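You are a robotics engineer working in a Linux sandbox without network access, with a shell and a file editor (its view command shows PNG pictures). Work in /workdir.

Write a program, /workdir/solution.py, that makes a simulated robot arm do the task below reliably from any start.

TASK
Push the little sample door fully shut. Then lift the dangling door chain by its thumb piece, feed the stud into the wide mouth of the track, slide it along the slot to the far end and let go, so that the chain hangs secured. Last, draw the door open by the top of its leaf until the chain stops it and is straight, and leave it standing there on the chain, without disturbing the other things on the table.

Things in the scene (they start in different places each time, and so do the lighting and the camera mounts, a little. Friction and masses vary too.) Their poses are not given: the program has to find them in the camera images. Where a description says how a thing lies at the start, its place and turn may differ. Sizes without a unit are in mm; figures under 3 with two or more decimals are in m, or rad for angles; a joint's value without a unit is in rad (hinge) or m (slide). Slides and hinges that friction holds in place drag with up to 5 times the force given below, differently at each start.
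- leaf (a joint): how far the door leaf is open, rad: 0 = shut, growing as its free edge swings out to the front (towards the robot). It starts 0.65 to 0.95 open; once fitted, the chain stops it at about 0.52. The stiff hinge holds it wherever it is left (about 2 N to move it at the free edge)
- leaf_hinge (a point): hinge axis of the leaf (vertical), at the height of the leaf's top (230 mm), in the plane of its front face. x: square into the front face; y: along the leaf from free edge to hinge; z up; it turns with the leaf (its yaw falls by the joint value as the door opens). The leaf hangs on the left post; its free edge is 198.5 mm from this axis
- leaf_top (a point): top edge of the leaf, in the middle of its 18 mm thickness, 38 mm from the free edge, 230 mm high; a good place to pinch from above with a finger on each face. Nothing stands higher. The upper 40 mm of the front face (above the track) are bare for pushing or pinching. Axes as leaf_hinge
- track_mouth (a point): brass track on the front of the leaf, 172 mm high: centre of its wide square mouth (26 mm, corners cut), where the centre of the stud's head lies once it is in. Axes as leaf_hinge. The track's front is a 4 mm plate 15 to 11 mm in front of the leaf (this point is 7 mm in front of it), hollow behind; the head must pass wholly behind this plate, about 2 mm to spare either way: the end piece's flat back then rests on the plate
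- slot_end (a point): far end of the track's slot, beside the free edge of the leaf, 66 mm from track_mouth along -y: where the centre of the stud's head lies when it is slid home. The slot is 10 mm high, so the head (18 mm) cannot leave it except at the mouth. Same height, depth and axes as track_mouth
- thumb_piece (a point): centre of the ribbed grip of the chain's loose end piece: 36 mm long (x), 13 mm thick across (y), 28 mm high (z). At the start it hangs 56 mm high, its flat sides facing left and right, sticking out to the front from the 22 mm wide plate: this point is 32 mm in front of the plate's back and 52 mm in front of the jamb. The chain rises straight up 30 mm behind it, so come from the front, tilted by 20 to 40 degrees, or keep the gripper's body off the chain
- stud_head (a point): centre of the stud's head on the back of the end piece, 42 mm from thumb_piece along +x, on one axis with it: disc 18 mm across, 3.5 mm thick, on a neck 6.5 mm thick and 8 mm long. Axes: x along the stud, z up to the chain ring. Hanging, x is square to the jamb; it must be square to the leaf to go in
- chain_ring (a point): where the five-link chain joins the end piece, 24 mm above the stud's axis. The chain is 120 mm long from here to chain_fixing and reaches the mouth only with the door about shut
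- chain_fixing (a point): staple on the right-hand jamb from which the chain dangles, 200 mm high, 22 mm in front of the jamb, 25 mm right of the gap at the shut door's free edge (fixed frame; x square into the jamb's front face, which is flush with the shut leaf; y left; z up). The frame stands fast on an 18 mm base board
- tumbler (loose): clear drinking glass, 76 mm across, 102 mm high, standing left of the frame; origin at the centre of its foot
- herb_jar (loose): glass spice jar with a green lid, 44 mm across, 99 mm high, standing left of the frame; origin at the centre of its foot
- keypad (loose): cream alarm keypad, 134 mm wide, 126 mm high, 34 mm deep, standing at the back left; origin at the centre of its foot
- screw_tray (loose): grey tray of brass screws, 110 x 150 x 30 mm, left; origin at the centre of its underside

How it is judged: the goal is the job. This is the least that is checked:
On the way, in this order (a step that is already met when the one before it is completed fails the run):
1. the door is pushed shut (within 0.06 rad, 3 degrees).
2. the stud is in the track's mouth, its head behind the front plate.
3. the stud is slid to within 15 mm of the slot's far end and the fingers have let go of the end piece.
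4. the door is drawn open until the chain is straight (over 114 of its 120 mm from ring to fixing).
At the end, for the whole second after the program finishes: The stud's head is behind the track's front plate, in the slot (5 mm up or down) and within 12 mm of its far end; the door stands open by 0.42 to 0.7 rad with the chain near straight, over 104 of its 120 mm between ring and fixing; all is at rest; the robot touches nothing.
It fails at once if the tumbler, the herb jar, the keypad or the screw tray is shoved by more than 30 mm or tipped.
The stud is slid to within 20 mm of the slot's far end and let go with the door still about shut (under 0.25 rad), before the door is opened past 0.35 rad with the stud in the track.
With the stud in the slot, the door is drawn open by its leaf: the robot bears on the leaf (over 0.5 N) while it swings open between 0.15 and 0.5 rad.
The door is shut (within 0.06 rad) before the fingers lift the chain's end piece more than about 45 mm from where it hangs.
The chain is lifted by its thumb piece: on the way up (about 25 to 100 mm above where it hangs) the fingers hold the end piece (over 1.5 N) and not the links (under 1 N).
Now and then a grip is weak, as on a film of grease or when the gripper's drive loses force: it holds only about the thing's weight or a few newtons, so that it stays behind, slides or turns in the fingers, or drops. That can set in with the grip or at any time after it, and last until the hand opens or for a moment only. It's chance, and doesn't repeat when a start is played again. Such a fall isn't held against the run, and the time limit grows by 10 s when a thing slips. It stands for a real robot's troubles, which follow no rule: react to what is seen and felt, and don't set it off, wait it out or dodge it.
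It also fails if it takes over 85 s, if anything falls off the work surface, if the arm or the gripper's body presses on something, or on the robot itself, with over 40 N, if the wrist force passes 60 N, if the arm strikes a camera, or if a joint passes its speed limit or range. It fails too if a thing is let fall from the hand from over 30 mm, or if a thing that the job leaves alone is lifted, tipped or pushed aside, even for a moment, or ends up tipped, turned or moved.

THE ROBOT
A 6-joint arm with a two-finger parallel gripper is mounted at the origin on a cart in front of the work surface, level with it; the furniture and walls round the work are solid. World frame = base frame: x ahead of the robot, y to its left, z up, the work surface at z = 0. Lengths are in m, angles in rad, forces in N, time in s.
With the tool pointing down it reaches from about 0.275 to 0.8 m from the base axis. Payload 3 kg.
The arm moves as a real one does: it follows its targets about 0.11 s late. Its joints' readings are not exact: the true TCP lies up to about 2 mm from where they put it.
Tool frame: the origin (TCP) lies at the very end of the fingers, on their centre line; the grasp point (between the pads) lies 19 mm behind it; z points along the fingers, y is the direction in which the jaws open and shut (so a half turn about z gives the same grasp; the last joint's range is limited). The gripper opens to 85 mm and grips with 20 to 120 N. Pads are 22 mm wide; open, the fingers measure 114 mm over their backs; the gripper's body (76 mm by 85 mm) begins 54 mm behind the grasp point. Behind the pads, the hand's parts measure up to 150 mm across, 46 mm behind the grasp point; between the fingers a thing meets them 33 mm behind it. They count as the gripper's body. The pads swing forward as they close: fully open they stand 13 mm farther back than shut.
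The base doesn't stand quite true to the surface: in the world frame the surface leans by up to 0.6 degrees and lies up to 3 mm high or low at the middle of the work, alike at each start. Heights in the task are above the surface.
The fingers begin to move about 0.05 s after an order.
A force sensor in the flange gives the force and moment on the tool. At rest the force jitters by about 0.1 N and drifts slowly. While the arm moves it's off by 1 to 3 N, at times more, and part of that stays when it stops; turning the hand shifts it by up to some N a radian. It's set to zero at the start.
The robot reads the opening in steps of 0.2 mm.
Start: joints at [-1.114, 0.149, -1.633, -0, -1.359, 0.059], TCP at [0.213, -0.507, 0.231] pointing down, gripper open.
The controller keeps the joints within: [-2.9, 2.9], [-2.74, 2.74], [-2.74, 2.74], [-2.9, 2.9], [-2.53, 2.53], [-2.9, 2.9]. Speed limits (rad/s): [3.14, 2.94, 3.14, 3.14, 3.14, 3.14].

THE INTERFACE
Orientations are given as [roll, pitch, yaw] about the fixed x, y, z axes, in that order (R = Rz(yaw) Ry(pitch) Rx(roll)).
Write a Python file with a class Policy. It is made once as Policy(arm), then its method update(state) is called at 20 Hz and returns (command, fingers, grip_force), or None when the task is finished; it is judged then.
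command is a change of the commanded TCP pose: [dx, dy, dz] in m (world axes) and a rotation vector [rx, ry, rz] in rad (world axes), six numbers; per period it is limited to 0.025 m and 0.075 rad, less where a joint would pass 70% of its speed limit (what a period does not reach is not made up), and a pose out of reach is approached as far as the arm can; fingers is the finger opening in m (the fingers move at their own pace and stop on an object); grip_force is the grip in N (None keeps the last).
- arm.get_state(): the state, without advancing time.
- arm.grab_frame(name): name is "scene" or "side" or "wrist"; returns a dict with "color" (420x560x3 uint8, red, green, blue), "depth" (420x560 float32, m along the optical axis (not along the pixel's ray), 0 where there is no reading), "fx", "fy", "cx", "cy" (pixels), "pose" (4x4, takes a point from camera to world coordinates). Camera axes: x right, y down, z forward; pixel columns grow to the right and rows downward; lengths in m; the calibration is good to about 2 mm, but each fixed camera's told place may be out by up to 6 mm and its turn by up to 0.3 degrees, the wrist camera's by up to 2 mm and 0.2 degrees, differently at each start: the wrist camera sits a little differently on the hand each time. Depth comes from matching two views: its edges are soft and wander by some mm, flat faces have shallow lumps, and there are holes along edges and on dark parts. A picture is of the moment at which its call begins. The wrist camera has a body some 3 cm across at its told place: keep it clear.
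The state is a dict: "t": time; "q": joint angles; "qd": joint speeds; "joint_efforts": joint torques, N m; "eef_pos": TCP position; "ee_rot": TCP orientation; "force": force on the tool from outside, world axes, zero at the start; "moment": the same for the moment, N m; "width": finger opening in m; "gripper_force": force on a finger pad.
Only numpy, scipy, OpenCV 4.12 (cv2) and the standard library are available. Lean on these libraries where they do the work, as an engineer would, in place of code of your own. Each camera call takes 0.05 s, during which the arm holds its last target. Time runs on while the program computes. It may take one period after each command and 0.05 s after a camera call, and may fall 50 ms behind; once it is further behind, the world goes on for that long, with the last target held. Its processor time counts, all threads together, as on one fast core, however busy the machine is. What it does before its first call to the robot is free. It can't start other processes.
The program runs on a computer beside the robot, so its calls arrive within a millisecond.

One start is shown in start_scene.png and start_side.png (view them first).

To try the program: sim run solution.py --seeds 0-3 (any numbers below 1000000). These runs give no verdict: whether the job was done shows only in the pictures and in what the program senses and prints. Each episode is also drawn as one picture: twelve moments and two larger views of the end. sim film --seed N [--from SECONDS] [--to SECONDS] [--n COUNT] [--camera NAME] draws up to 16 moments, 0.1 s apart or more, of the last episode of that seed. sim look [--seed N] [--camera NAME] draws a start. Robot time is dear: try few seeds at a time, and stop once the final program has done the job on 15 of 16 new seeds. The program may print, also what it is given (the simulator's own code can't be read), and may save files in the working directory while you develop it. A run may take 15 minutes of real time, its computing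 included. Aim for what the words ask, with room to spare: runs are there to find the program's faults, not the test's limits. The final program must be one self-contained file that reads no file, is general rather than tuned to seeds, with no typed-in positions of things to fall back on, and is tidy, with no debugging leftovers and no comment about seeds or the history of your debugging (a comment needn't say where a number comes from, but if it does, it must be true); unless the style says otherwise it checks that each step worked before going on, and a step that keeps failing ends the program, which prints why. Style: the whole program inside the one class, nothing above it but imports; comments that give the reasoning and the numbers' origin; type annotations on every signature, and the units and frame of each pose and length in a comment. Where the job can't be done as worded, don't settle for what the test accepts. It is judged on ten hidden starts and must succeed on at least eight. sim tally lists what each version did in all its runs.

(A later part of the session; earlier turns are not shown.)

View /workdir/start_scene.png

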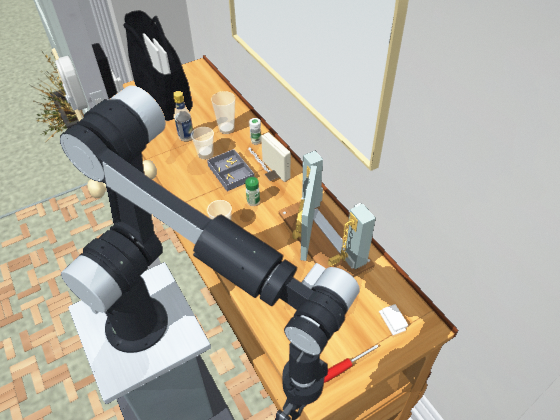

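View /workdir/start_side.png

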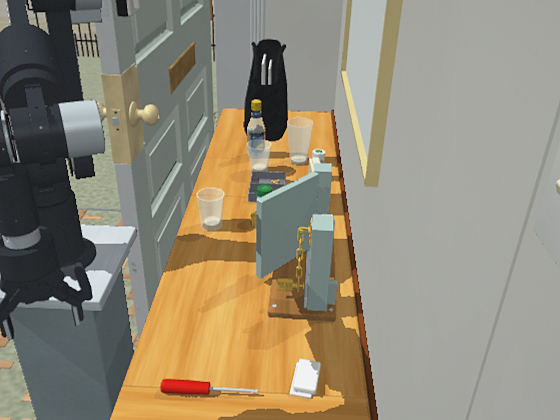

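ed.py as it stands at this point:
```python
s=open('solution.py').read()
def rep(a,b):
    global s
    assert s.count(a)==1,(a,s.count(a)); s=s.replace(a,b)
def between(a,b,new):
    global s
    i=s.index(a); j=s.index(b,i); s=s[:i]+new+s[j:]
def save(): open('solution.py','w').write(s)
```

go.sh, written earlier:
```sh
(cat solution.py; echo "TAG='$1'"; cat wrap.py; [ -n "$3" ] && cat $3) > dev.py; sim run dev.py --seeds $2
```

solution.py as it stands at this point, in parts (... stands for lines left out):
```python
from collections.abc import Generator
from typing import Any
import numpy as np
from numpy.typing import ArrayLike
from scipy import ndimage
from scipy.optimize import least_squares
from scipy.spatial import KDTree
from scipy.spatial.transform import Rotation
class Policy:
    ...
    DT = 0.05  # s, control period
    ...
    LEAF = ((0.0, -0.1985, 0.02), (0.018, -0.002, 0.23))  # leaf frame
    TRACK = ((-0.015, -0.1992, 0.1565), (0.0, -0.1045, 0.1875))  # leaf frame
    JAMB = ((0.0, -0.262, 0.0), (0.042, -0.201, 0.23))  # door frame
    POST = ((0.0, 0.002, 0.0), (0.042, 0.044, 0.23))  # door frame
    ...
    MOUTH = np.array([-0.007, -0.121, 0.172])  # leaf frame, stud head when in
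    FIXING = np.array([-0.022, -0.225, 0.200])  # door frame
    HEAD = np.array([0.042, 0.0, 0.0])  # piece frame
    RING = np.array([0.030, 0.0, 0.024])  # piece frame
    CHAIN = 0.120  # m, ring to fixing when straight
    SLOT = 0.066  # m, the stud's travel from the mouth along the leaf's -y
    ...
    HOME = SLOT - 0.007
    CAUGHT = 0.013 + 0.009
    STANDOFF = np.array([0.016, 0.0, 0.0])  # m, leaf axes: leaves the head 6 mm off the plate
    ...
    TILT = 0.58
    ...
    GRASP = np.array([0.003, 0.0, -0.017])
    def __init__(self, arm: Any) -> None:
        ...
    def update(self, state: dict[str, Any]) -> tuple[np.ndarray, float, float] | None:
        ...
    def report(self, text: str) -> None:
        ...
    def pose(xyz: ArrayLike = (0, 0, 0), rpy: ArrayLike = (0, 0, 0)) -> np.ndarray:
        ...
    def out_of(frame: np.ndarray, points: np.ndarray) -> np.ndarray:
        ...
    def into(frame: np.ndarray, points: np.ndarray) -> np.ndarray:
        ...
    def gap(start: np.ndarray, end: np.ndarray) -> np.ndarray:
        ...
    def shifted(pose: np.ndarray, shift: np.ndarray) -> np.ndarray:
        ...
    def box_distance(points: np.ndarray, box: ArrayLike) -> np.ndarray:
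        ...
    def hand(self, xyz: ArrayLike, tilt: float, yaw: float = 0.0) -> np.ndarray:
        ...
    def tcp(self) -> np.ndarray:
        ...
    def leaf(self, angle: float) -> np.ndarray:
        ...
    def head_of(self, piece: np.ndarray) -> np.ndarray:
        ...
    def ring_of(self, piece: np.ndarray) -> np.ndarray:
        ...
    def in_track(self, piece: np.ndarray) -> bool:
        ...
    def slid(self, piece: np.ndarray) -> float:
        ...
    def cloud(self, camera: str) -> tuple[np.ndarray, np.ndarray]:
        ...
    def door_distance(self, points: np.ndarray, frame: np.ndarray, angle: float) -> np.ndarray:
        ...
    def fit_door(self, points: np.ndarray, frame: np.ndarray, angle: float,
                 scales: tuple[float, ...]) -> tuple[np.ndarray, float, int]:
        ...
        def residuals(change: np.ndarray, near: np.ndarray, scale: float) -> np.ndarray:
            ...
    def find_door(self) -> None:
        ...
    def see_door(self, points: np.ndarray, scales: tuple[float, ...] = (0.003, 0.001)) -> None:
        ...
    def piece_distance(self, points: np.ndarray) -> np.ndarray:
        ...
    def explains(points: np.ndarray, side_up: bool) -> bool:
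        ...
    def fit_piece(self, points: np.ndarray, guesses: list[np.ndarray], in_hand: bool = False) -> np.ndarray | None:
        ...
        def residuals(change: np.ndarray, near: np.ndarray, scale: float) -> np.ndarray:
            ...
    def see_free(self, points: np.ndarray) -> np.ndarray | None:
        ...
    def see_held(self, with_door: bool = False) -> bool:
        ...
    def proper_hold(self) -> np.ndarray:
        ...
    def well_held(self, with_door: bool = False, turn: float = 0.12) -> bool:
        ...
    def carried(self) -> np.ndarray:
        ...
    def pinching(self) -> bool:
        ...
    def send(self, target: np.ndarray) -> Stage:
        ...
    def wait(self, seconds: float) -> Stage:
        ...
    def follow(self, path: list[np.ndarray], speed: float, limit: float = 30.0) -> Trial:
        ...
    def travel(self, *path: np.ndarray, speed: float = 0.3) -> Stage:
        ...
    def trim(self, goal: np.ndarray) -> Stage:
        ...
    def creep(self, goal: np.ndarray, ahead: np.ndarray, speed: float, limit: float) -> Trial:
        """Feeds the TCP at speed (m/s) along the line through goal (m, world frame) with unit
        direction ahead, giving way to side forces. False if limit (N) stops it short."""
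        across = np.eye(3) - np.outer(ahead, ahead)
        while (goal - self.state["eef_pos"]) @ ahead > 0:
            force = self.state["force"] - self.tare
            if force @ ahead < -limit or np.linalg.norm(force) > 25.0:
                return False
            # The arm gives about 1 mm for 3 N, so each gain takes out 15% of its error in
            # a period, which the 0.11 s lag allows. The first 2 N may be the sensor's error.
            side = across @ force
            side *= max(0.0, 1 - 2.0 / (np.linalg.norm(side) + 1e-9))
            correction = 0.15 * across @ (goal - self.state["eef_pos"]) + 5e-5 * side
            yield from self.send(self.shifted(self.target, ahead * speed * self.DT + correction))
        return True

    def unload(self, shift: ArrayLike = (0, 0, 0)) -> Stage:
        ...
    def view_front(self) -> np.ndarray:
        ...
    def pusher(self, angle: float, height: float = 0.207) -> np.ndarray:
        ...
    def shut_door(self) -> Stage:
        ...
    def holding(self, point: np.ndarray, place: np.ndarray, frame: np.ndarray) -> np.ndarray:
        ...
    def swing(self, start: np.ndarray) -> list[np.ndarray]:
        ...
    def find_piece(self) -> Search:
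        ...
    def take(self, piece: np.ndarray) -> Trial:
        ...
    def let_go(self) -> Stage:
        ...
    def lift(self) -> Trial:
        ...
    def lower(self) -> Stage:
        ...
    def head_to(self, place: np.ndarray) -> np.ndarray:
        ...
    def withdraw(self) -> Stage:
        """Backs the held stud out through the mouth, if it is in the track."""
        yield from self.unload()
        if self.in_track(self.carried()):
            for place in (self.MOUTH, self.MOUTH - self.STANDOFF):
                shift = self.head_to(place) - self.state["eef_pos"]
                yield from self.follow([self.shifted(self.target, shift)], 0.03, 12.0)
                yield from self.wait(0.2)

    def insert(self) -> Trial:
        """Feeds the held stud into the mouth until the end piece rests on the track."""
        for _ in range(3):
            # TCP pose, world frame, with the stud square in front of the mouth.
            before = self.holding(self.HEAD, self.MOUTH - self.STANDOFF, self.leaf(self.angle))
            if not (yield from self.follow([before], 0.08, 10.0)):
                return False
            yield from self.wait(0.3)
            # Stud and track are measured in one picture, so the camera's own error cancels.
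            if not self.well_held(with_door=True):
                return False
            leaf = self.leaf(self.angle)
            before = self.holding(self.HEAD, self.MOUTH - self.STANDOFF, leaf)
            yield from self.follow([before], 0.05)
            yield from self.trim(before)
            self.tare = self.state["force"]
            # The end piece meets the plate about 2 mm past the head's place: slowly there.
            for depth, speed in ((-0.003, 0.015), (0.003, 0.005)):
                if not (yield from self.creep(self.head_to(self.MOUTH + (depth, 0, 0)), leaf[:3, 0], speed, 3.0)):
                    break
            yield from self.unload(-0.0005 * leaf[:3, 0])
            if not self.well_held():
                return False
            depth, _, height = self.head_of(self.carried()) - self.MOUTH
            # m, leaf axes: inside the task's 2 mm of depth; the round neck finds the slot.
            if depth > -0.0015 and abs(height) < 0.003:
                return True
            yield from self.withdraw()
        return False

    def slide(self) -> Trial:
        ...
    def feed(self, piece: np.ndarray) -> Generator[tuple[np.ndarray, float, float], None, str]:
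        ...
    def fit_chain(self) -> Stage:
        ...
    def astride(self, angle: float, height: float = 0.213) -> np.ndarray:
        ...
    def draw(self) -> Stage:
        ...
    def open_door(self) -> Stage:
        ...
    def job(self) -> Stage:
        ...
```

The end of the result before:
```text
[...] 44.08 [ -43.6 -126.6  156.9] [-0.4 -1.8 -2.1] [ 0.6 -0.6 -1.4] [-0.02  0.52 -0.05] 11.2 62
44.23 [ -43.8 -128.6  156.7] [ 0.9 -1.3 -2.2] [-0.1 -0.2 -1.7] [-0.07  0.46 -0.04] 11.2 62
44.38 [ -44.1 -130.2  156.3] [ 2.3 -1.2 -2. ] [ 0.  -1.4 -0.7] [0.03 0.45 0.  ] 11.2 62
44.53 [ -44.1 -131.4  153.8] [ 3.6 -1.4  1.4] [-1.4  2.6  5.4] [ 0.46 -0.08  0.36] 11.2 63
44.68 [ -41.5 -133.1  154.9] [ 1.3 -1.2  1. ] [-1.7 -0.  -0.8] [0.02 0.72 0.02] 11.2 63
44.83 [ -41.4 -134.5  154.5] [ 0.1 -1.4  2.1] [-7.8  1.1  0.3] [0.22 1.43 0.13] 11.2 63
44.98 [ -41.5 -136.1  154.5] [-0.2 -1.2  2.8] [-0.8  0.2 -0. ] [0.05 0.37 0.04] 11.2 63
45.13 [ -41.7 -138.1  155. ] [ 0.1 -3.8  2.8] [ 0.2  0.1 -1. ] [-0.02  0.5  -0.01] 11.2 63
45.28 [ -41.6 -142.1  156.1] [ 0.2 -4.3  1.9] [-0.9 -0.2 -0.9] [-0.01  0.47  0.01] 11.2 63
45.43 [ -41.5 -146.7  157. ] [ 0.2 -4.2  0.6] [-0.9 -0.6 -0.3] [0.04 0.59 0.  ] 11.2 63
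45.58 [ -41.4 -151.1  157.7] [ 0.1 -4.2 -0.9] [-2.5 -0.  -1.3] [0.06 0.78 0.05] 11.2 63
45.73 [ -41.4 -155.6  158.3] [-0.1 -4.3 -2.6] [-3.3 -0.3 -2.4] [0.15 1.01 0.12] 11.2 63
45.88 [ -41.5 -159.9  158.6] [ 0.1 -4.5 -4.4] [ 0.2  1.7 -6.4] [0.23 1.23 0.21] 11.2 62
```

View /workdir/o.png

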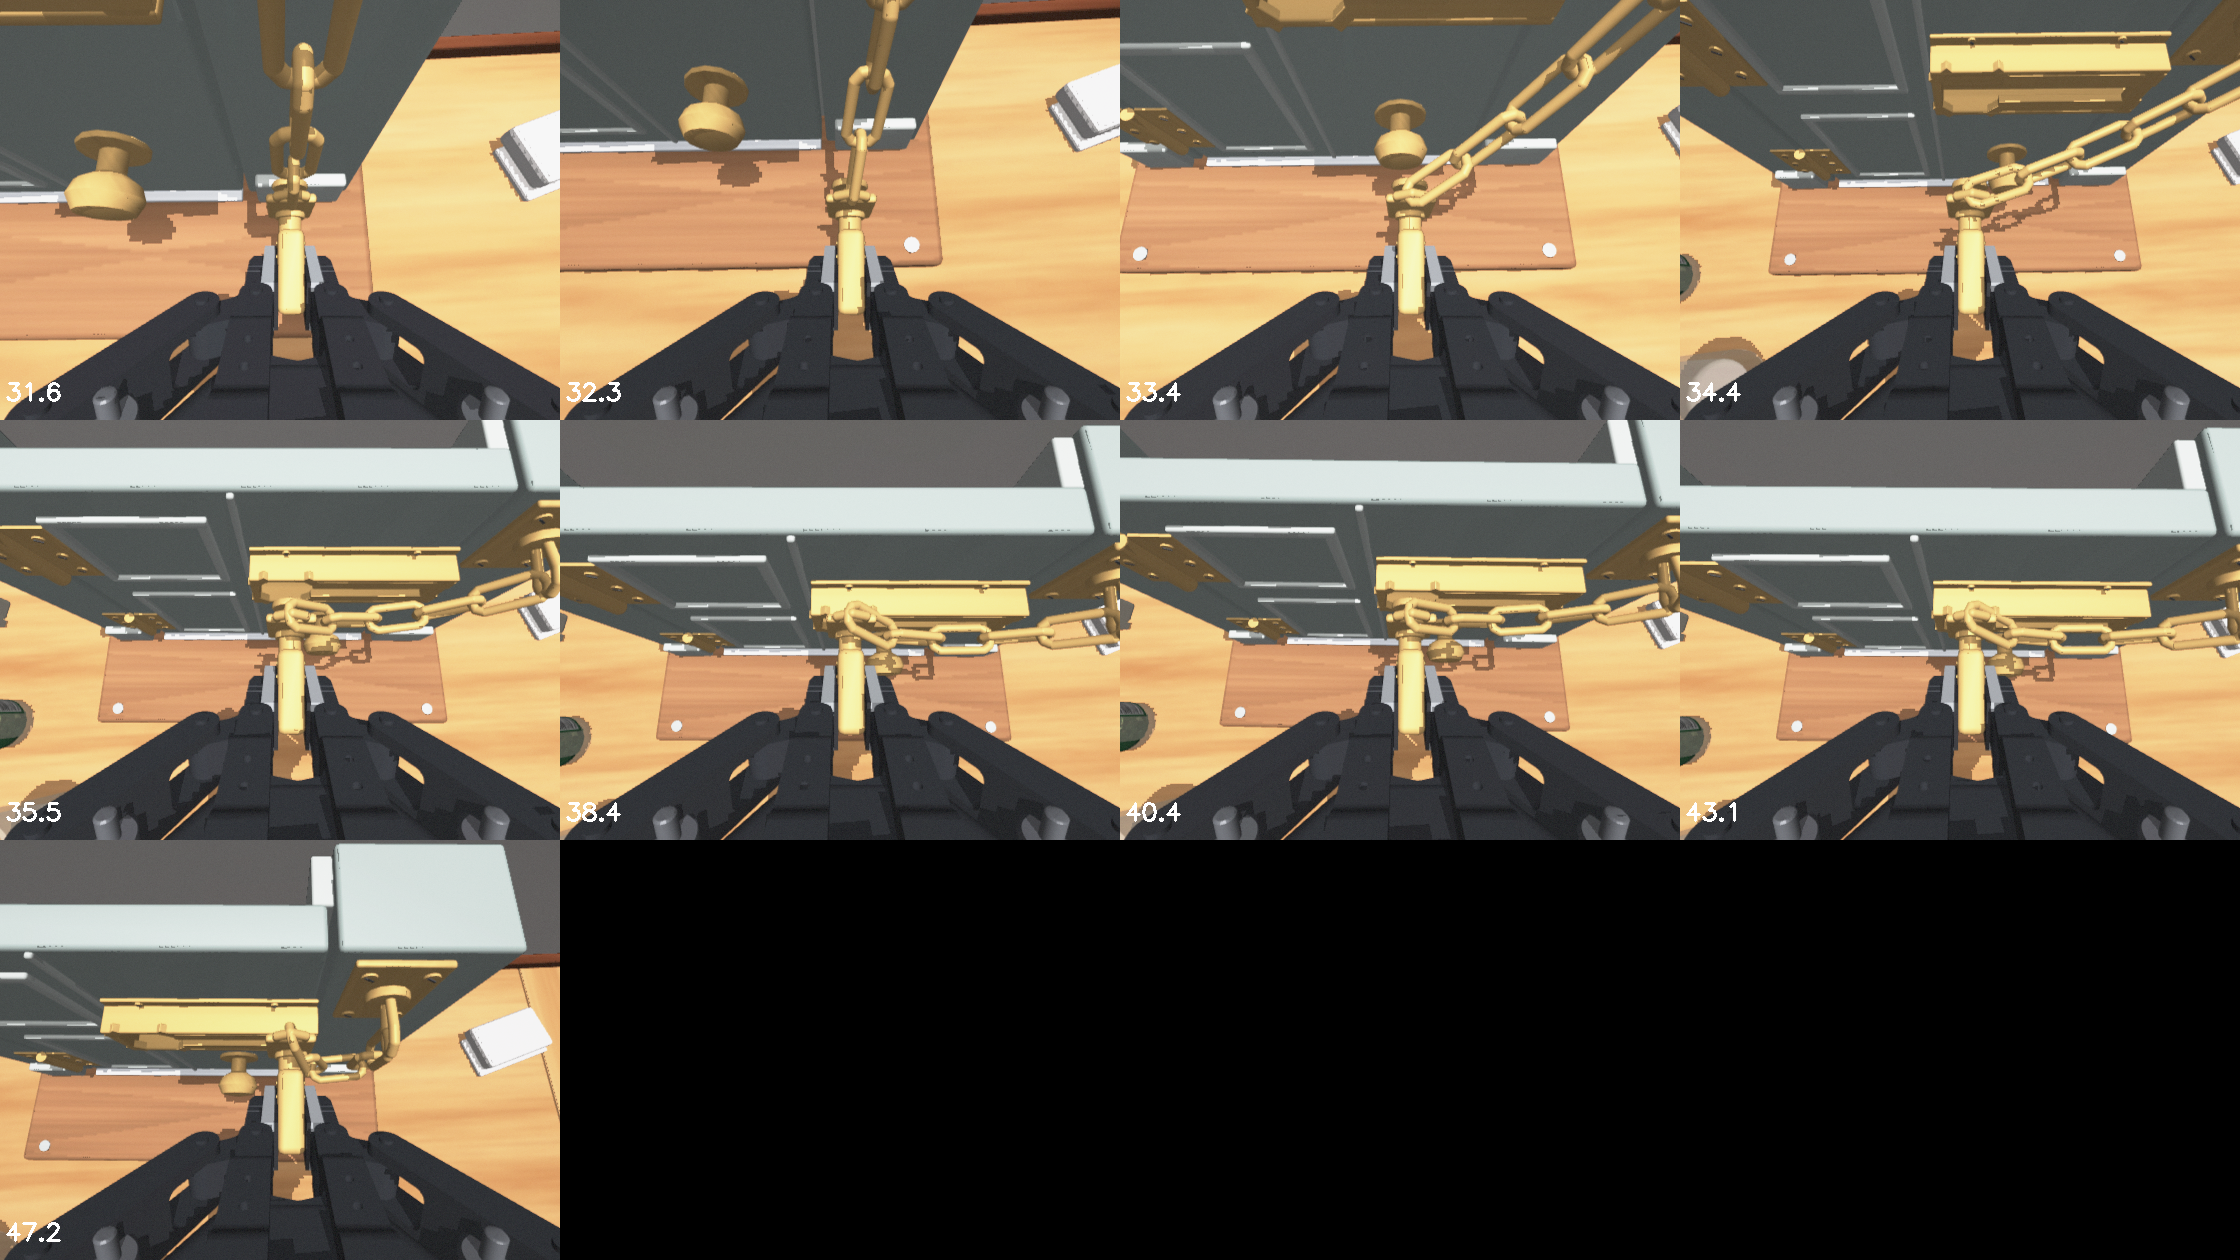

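```bash
cd /workdir; python3 - <<'E'
from ed import *
rep("""            # m, leaf axes: inside the task's 2 mm of depth; the round neck finds the slot.
            if depth > -0.0015 and abs""","""            # m, leaf axes. A seated head is seen up to 2 mm short of its place, one that has
            # struck the plate would be 10 mm short. The round neck finds the slot's height.
            if depth > -0.004 and abs""")
rep("""            for place in (self.MOUTH, self.MOUTH - self.STANDOFF):
""","""            depth = self.head_of(self.carried())[0] - self.MOUTH[0]  # m, leaf frame: no deeper
            for place in (self.MOUTH + (depth, 0, 0), self.MOUTH - self.STANDOFF):
""")
rep("The first 2 N may be the sensor's error.","The first 3 N may be the sensor's error.")
rep("1 - 2.0 / (np","1 - 3.0 / (np")
save()
E
rm -f d/*.pkl; sim run solution.py --seeds 100-103
```

```text
seed 100: ran (40.2 s, 0.65 s of it while the program computed)
  peaks (forces smoothed over 0.04 s; joint_speed as a share of its limit): {'wrist_N': 20.99, 'joint_speed': 0.52}
  printed:
      3.4 s  door found, 0.86 rad open
      9.6 s  door shut (-0.003 rad)
     27.2 s  chain fitted
     38.7 s  door open 0.56 rad, chain 121 mm from ring to fixing
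seed 101: ran (40.26 s, 0.81 s of it while the program computed)
  peaks (forces smoothed over 0.04 s; joint_speed as a share of its limit): {'wrist_N': 12.02, 'joint_speed': 0.58}
  printed:
      3.2 s  door found, 0.95 rad open
      9.1 s  door shut (-0.004 rad)
     27.3 s  chain fitted
     38.8 s  door open 0.57 rad, chain 122 mm from ring to fixing
seed 102: ran (40.06 s, 0.61 s of it while the program computed)
  peaks (forces smoothed over 0.04 s; joint_speed as a share of its limit): {'wrist_N': 17.58, 'joint_speed': 0.59}
  printed:
      3.0 s  door found, 0.95 rad open
      8.8 s  door shut (-0.002 rad)
     26.8 s  chain fitted
     38.6 s  door open 0.56 rad, chain 121 mm from ring to fixing
seed 103: ran (39.48 s, 0.68 s of it while the program computed)
  peaks (forces smoothed over 0.04 s; joint_speed as a share of its limit): {'wrist_N': 9.98, 'joint_speed': 0.56}
  printed:
      3.0 s  door found, 0.91 rad open
      8.6 s  door shut (-0.003 rad)
     26.8 s  chain fitted
     38.0 s  door open 0.56 rad, chain 120 mm from ring to fixing
seed 100 drawn, picture: /workdir/pics/film_23_100.png
seed 101 drawn, picture: /workdir/pics/film_23_101.png
seed 102 drawn, picture: /workdir/pics/film_23_102.png
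seed 103 drawn, picture: /workdir/pics/film_23_103.png
4 run
```

```bash
cd /workdir; sim film --seed 100 --from 38.6 --to 40.2 --n 6 --camera wrist
```

View /workdir/pics/film_23_100.png

```text
picture: /workdir/pics/part_2_100.png
```

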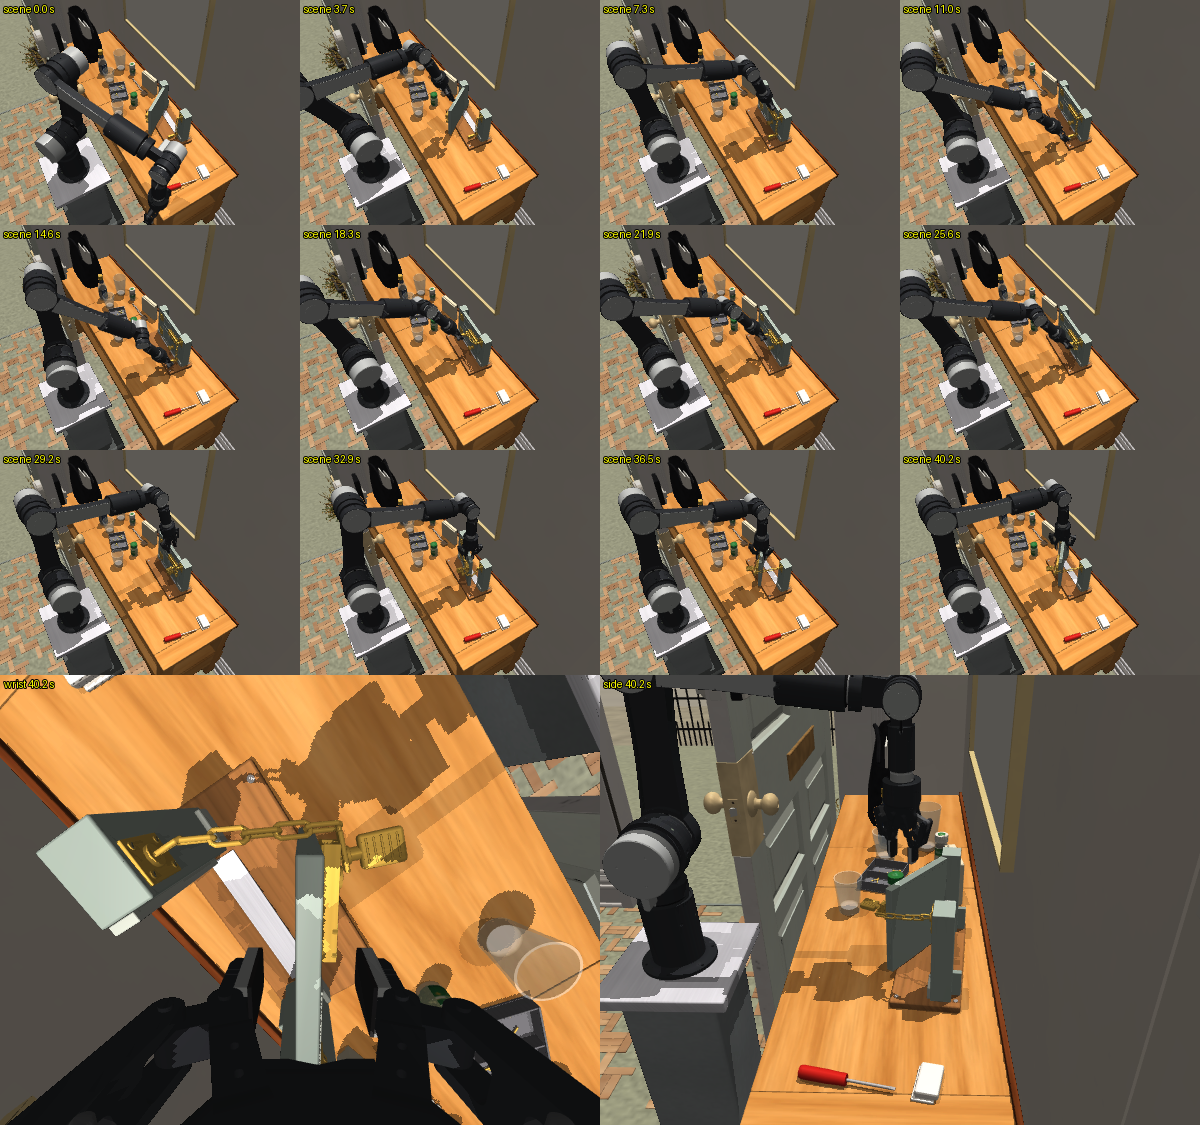

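View /workdir/pics/part_2_100.png

```bash
cd /workdir; sim run solution.py --seeds 104-109 | grep -v "drawn\|printed"
```

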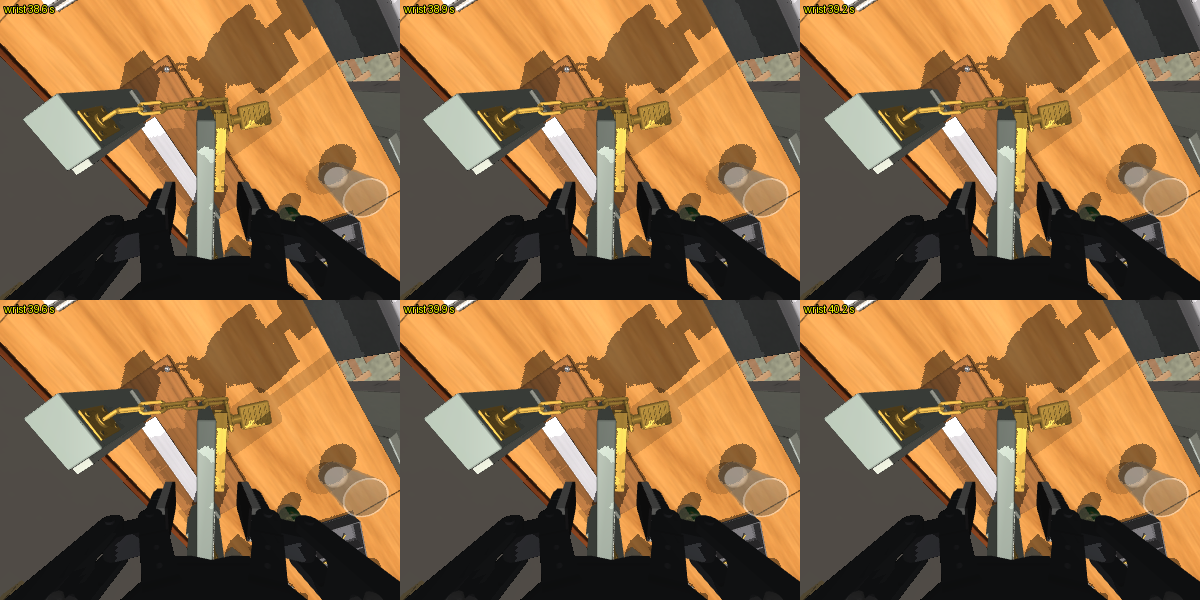

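```text
seed 104: ran (39.43 s, 0.72 s of it while the program computed)
  peaks (forces smoothed over 0.04 s; joint_speed as a share of its limit): {'wrist_N': 17.07, 'joint_speed': 0.48}
      3.5 s  door found, 0.84 rad open
      8.9 s  door shut (-0.003 rad)
     26.8 s  chain fitted
     37.9 s  door open 0.55 rad, chain 120 mm from ring to fixing
seed 105: ran (39.58 s, 0.63 s of it while the program computed)
  peaks (forces smoothed over 0.04 s; joint_speed as a share of its limit): {'wrist_N': 14.39, 'joint_speed': 0.55}
      3.0 s  door found, 0.84 rad open
      8.4 s  door shut (-0.002 rad)
     26.4 s  chain fitted
     38.1 s  door open 0.57 rad, chain 122 mm from ring to fixing
seed 106: ran (39.18 s, 0.63 s of it while the program computed)
  peaks (forces smoothed over 0.04 s; joint_speed as a share of its limit): {'wrist_N': 15.17, 'joint_speed': 0.53}
      3.0 s  door found, 0.73 rad open
      8.3 s  door shut (-0.003 rad)
     26.2 s  chain fitted
     37.7 s  door open 0.57 rad, chain 121 mm from ring to fixing
seed 107: ran (39.53 s, 0.62 s of it while the program computed)
  peaks (forces smoothed over 0.04 s; joint_speed as a share of its limit): {'wrist_N': 15.91, 'joint_speed': 0.47}
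      3.3 s  door found, 0.69 rad open
      8.2 s  door shut (-0.003 rad)
     26.2 s  chain fitted
     38.1 s  door open 0.57 rad, chain 122 mm from ring to fixing
seed 108: ran (38.84 s, 0.64 s of it while the program computed)
  peaks (forces smoothed over 0.04 s; joint_speed as a share of its limit): {'wrist_N': 17.86, 'joint_speed': 0.51}
      3.1 s  door found, 0.68 rad open
      8.2 s  door shut (-0.003 rad)
     26.1 s  chain fitted
     37.4 s  door open 0.56 rad, chain 121 mm from ring to fixing
seed 109: ran (51.17 s, 0.72 s of it while the program computed)
  peaks (forces smoothed over 0.04 s; joint_speed as a share of its limit): {'wrist_N': 19.47, 'joint_speed': 0.57}
      3.5 s  door found, 0.81 rad open
      9.2 s  door shut (-0.003 rad)
     16.0 s  the end piece slipped or snagged on the way up
     38.0 s  chain fitted
     49.7 s  door open 0.56 rad, chain 121 mm from ring to fixing
6 run
```

```bash
cd /workdir; sim run solution.py --seeds 110-115 | grep -v "drawn\|printed"; sim film --seed 109 --from 13.5 --to 19.5 --n 16 --camera wrist; python3 - <<'E'
import cv2,glob,numpy as np
ims=[]
for s in range(100,116):
    im=cv2.imread(glob.glob(f'pics/film_*_{s}.png')[0])[675:]
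    im=np.hstack([im[90:330,20:440],im[110:350,790:1030]]);cv2.putText(im,str(s),(5,230),0,.8,(255,255,255),2);ims.append(im)
ims+=[ims[0]*0]*2
cv2.imwrite('o.png',np.vstack([np.hstack(ims[i:i+3]) for i in range(0,18,3)]))
E
sim tally | tail -30
```

View /workdir/o.png

```text
seed 110: ran (38.57 s, 0.57 s of it while the program computed)
  peaks (forces smoothed over 0.04 s; joint_speed as a share of its limit): {'wrist_N': 9.74, 'joint_speed': 0.53}
      2.8 s  door found, 0.68 rad open
      7.9 s  door shut (-0.002 rad)
     26.0 s  chain fitted
     37.1 s  door open 0.56 rad, chain 121 mm from ring to fixing
seed 111: ran (38.98 s, 0.72 s of it while the program computed)
  peaks (forces smoothed over 0.04 s; joint_speed as a share of its limit): {'wrist_N': 16.47, 'joint_speed': 0.53}
      2.9 s  door found, 0.72 rad open
      8.1 s  door shut (-0.001 rad)
     26.0 s  chain fitted
     37.5 s  door open 0.56 rad, chain 122 mm from ring to fixing
seed 112: ran (38.77 s, 0.72 s of it while the program computed)
  peaks (forces smoothed over 0.04 s; joint_speed as a share of its limit): {'wrist_N': 17.15, 'joint_speed': 0.53}
      2.7 s  door found, 0.74 rad open
      7.8 s  door shut (-0.003 rad)
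     25.7 s  chain fitted
     37.3 s  door open 0.56 rad, chain 122 mm from ring to fixing
seed 113: ran (38.98 s, 0.68 s of it while the program computed)
  peaks (forces smoothed over 0.04 s; joint_speed as a share of its limit): {'wrist_N': 20.46, 'joint_speed': 0.52}
      3.1 s  door found, 0.65 rad open
      8.0 s  door shut (-0.003 rad)
     26.1 s  chain fitted
     37.5 s  door open 0.56 rad, chain 121 mm from ring to fixing
seed 114: ran (39.32 s, 0.62 s of it while the program computed)
  peaks (forces smoothed over 0.04 s; joint_speed as a share of its limit): {'wrist_N': 15.06, 'joint_speed': 0.59}
      2.8 s  door found, 0.93 rad open
      8.4 s  door shut (-0.002 rad)
     26.3 s  chain fitted
     37.8 s  door open 0.57 rad, chain 122 mm from ring to fixing
seed 115: ran (39.42 s, 0.72 s of it while the program computed)
  peaks (forces smoothed over 0.04 s; joint_speed as a share of its limit): {'wrist_N': 16.52, 'joint_speed': 0.52}
      2.9 s  door found, 0.71 rad open
      8.2 s  door shut (-0.002 rad)
     26.3 s  chain fitted
     38.0 s  door open 0.57 rad, chain 121 mm from ring to fixing
6 run
picture: /workdir/pics/part_3_109.png
versions 1-2: 5 runs
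version 3, dev.py: 1 runs, on seeds 1; peak wrist force 35 N, highest fall 14 mm, largest shift of a thing to be left alone 0 mm
version 4, dev.py: 1 runs, on seeds 2; peak wrist force 39 N, highest fall 0 mm, largest shift of a thing to be left alone 0 mm
version 5, dev.py: 4 runs, on seeds 3-6; peak wrist force 26 N, highest fall 0 mm, largest shift of a thing to be left alone 0 mm
version 6, dev.py: 1 runs, on seeds 7; peak wrist force 15 N, highest fall 0 mm, largest shift of a thing to be left alone 0 mm
version 7, dev.py: 1 runs, on seeds 8; peak wrist force 27 N, highest fall 40 mm, largest shift of a thing to be left alone 0 mm
version 8, dev.py: 1 runs, on seeds 8; peak wrist force 19 N, highest fall 49 mm, largest shift of a thing to be left alone 0 mm
version 9, dev.py: 1 runs, on seeds 9; peak wrist force 11 N, highest fall 14 mm, largest shift of a thing to be left alone 0 mm
version 10, dev.py: 1 runs, on seeds 10; peak wrist force 13 N, highest fall 0 mm, largest shift of a thing to be left alone 0 mm
version 11, dev.py: 1 runs, on seeds 11; peak wrist force 15 N, highest fall 0 mm, largest shift of a thing to be left alone 0 mm
version 12, dev.py: 1 runs, on seeds 12; peak wrist force 24 N, highest fall 33 mm, largest shift of a thing to be left alone 0 mm
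version 13, dev.py: 1 runs, on seeds 13; peak wrist force 17 N, highest fall 46 mm, largest shift of a thing to be left alone 0 mm
version 14, solution.py as it stands: 16 runs, on seeds 100-115; peak wrist force 21 N, highest fall 0 mm, largest shift of a thing to be left alone 0 mm
```

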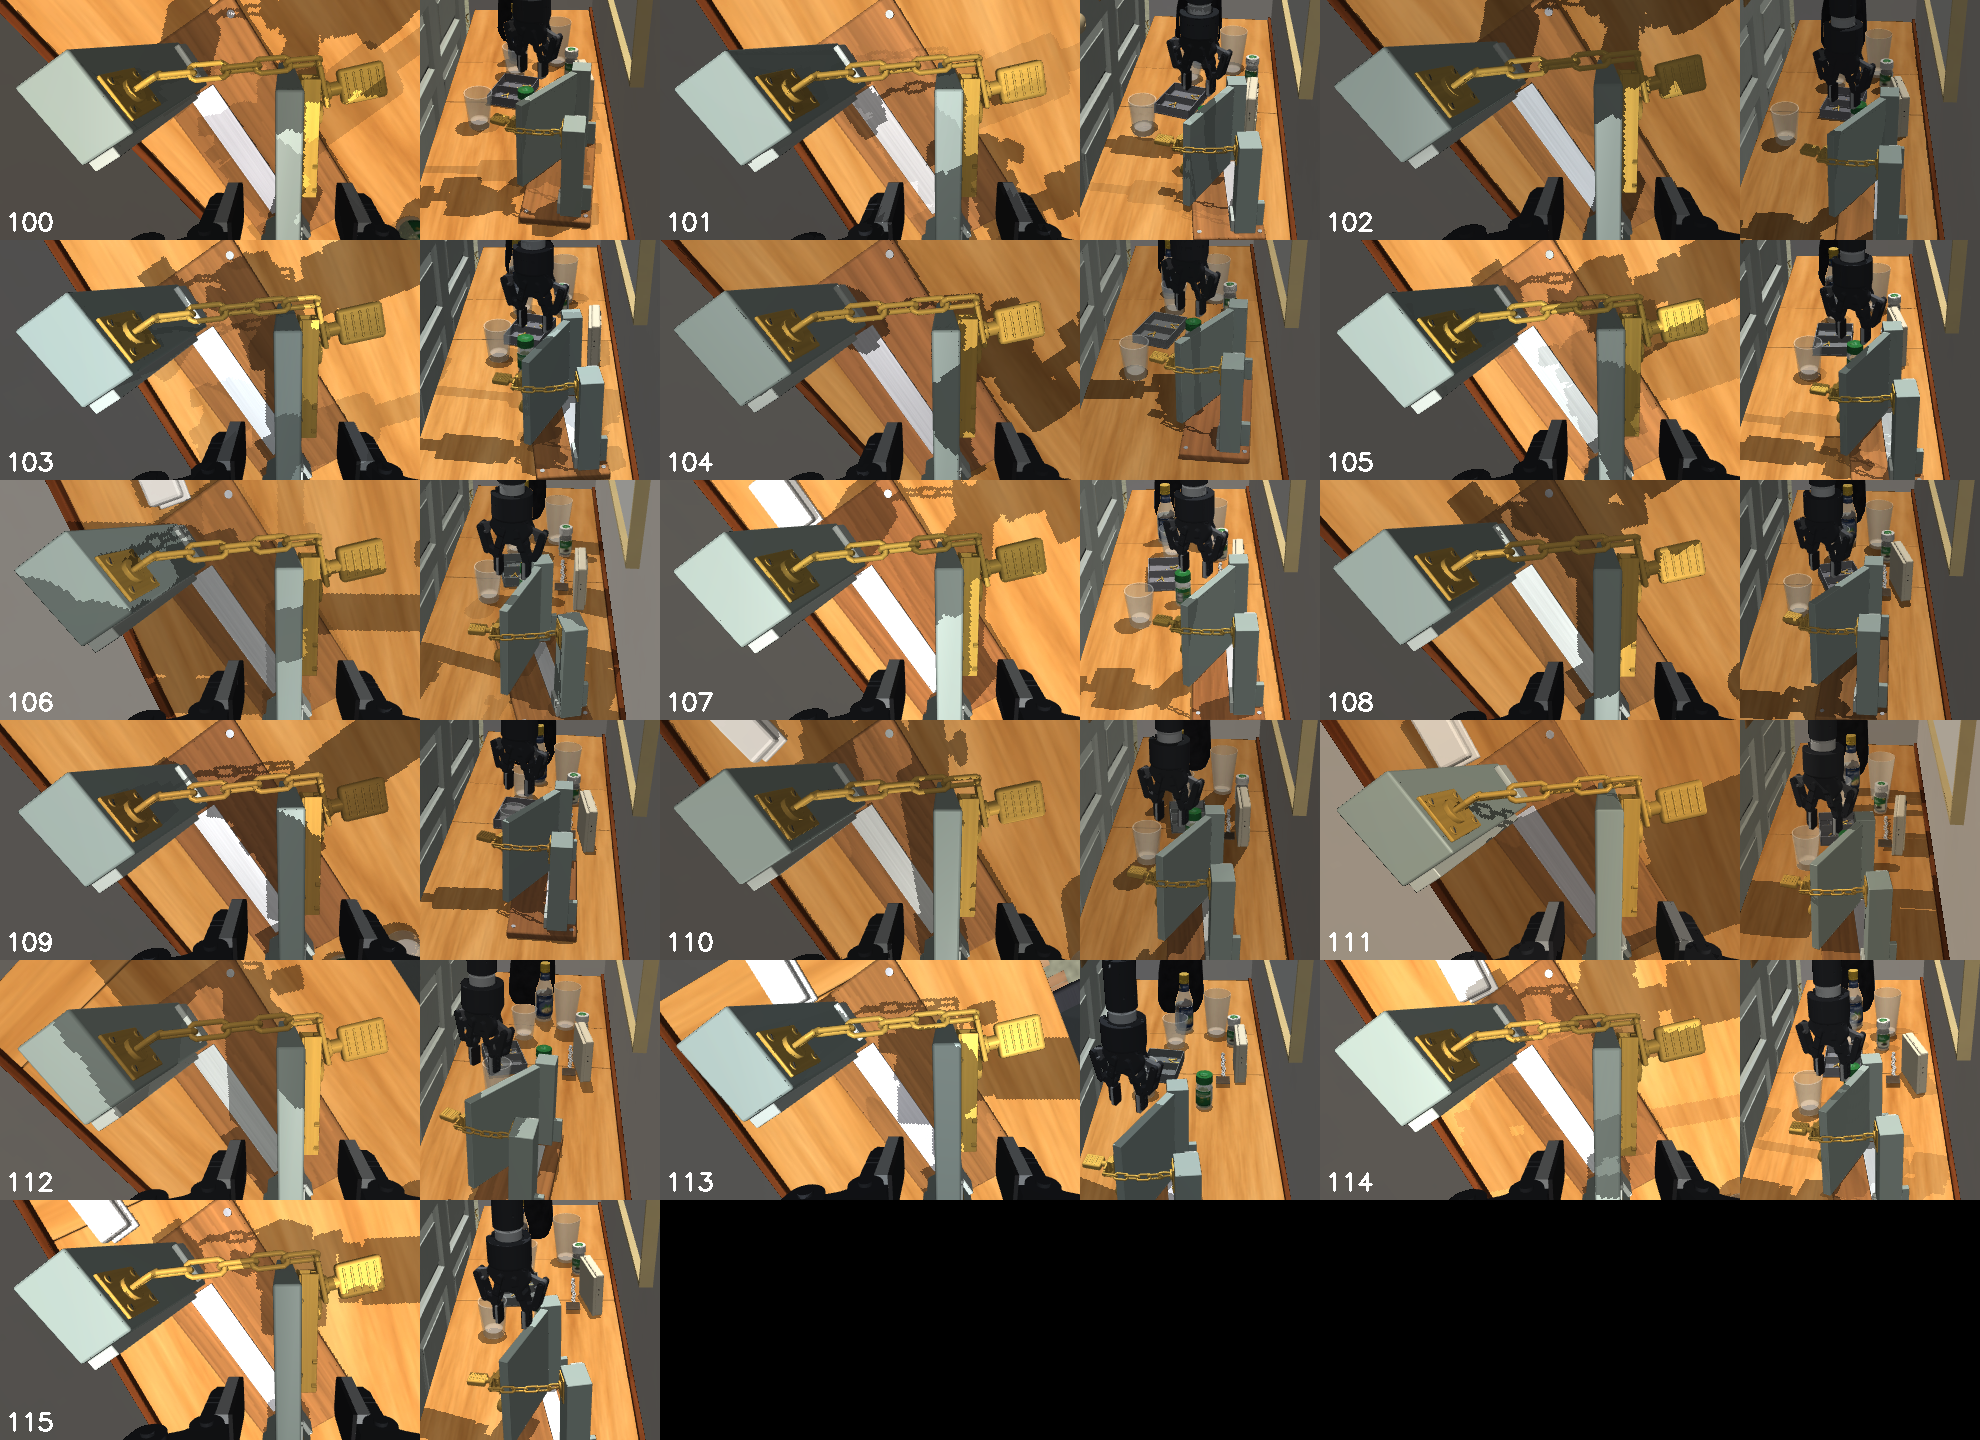

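View /workdir/pics/part_3_109.png

```bash
cd /workdir; python3 - <<'E'
import ast
t=ast.parse(open('solution.py').read())
print([type(n).__name__ for n in t.body])
print([f.name for f in ast.walk(t) if isinstance(f,ast.FunctionDef) and (f.returns is None or any(a.annotation is None and a.arg!='self' for a in f.args.args))])
E
grep -n "print(\|seed\|open(\|lambda" solution.py; wc -l solution.py; rm -rf d __pycache__ a.py base.py dev.py ed.py go.sh i[A-D].py inj.py kin.py o*.png probe.py show.py tr.py u.py wrap.py; ls
```

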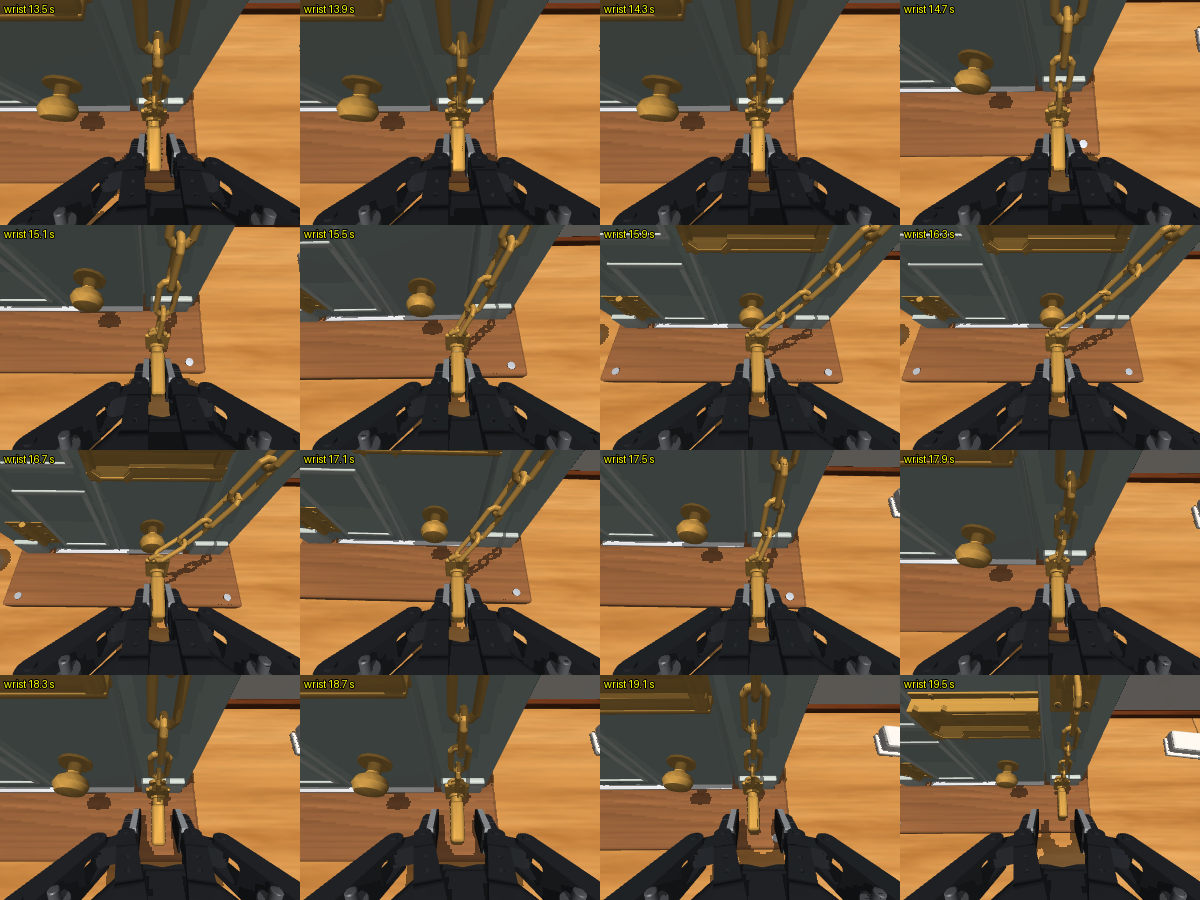

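```text
['ImportFrom', 'ImportFrom', 'Import', 'ImportFrom', 'ImportFrom', 'ImportFrom', 'ImportFrom', 'ImportFrom', 'ClassDef']
[]
82:            print(f"Stopped at {state['t']:.1f} s: {reason}")
86:        print(f"{self.state['t']:5.1f} s  {text}")
710 solution.py
pics
solution.py
start_scene.png
start_side.png
```

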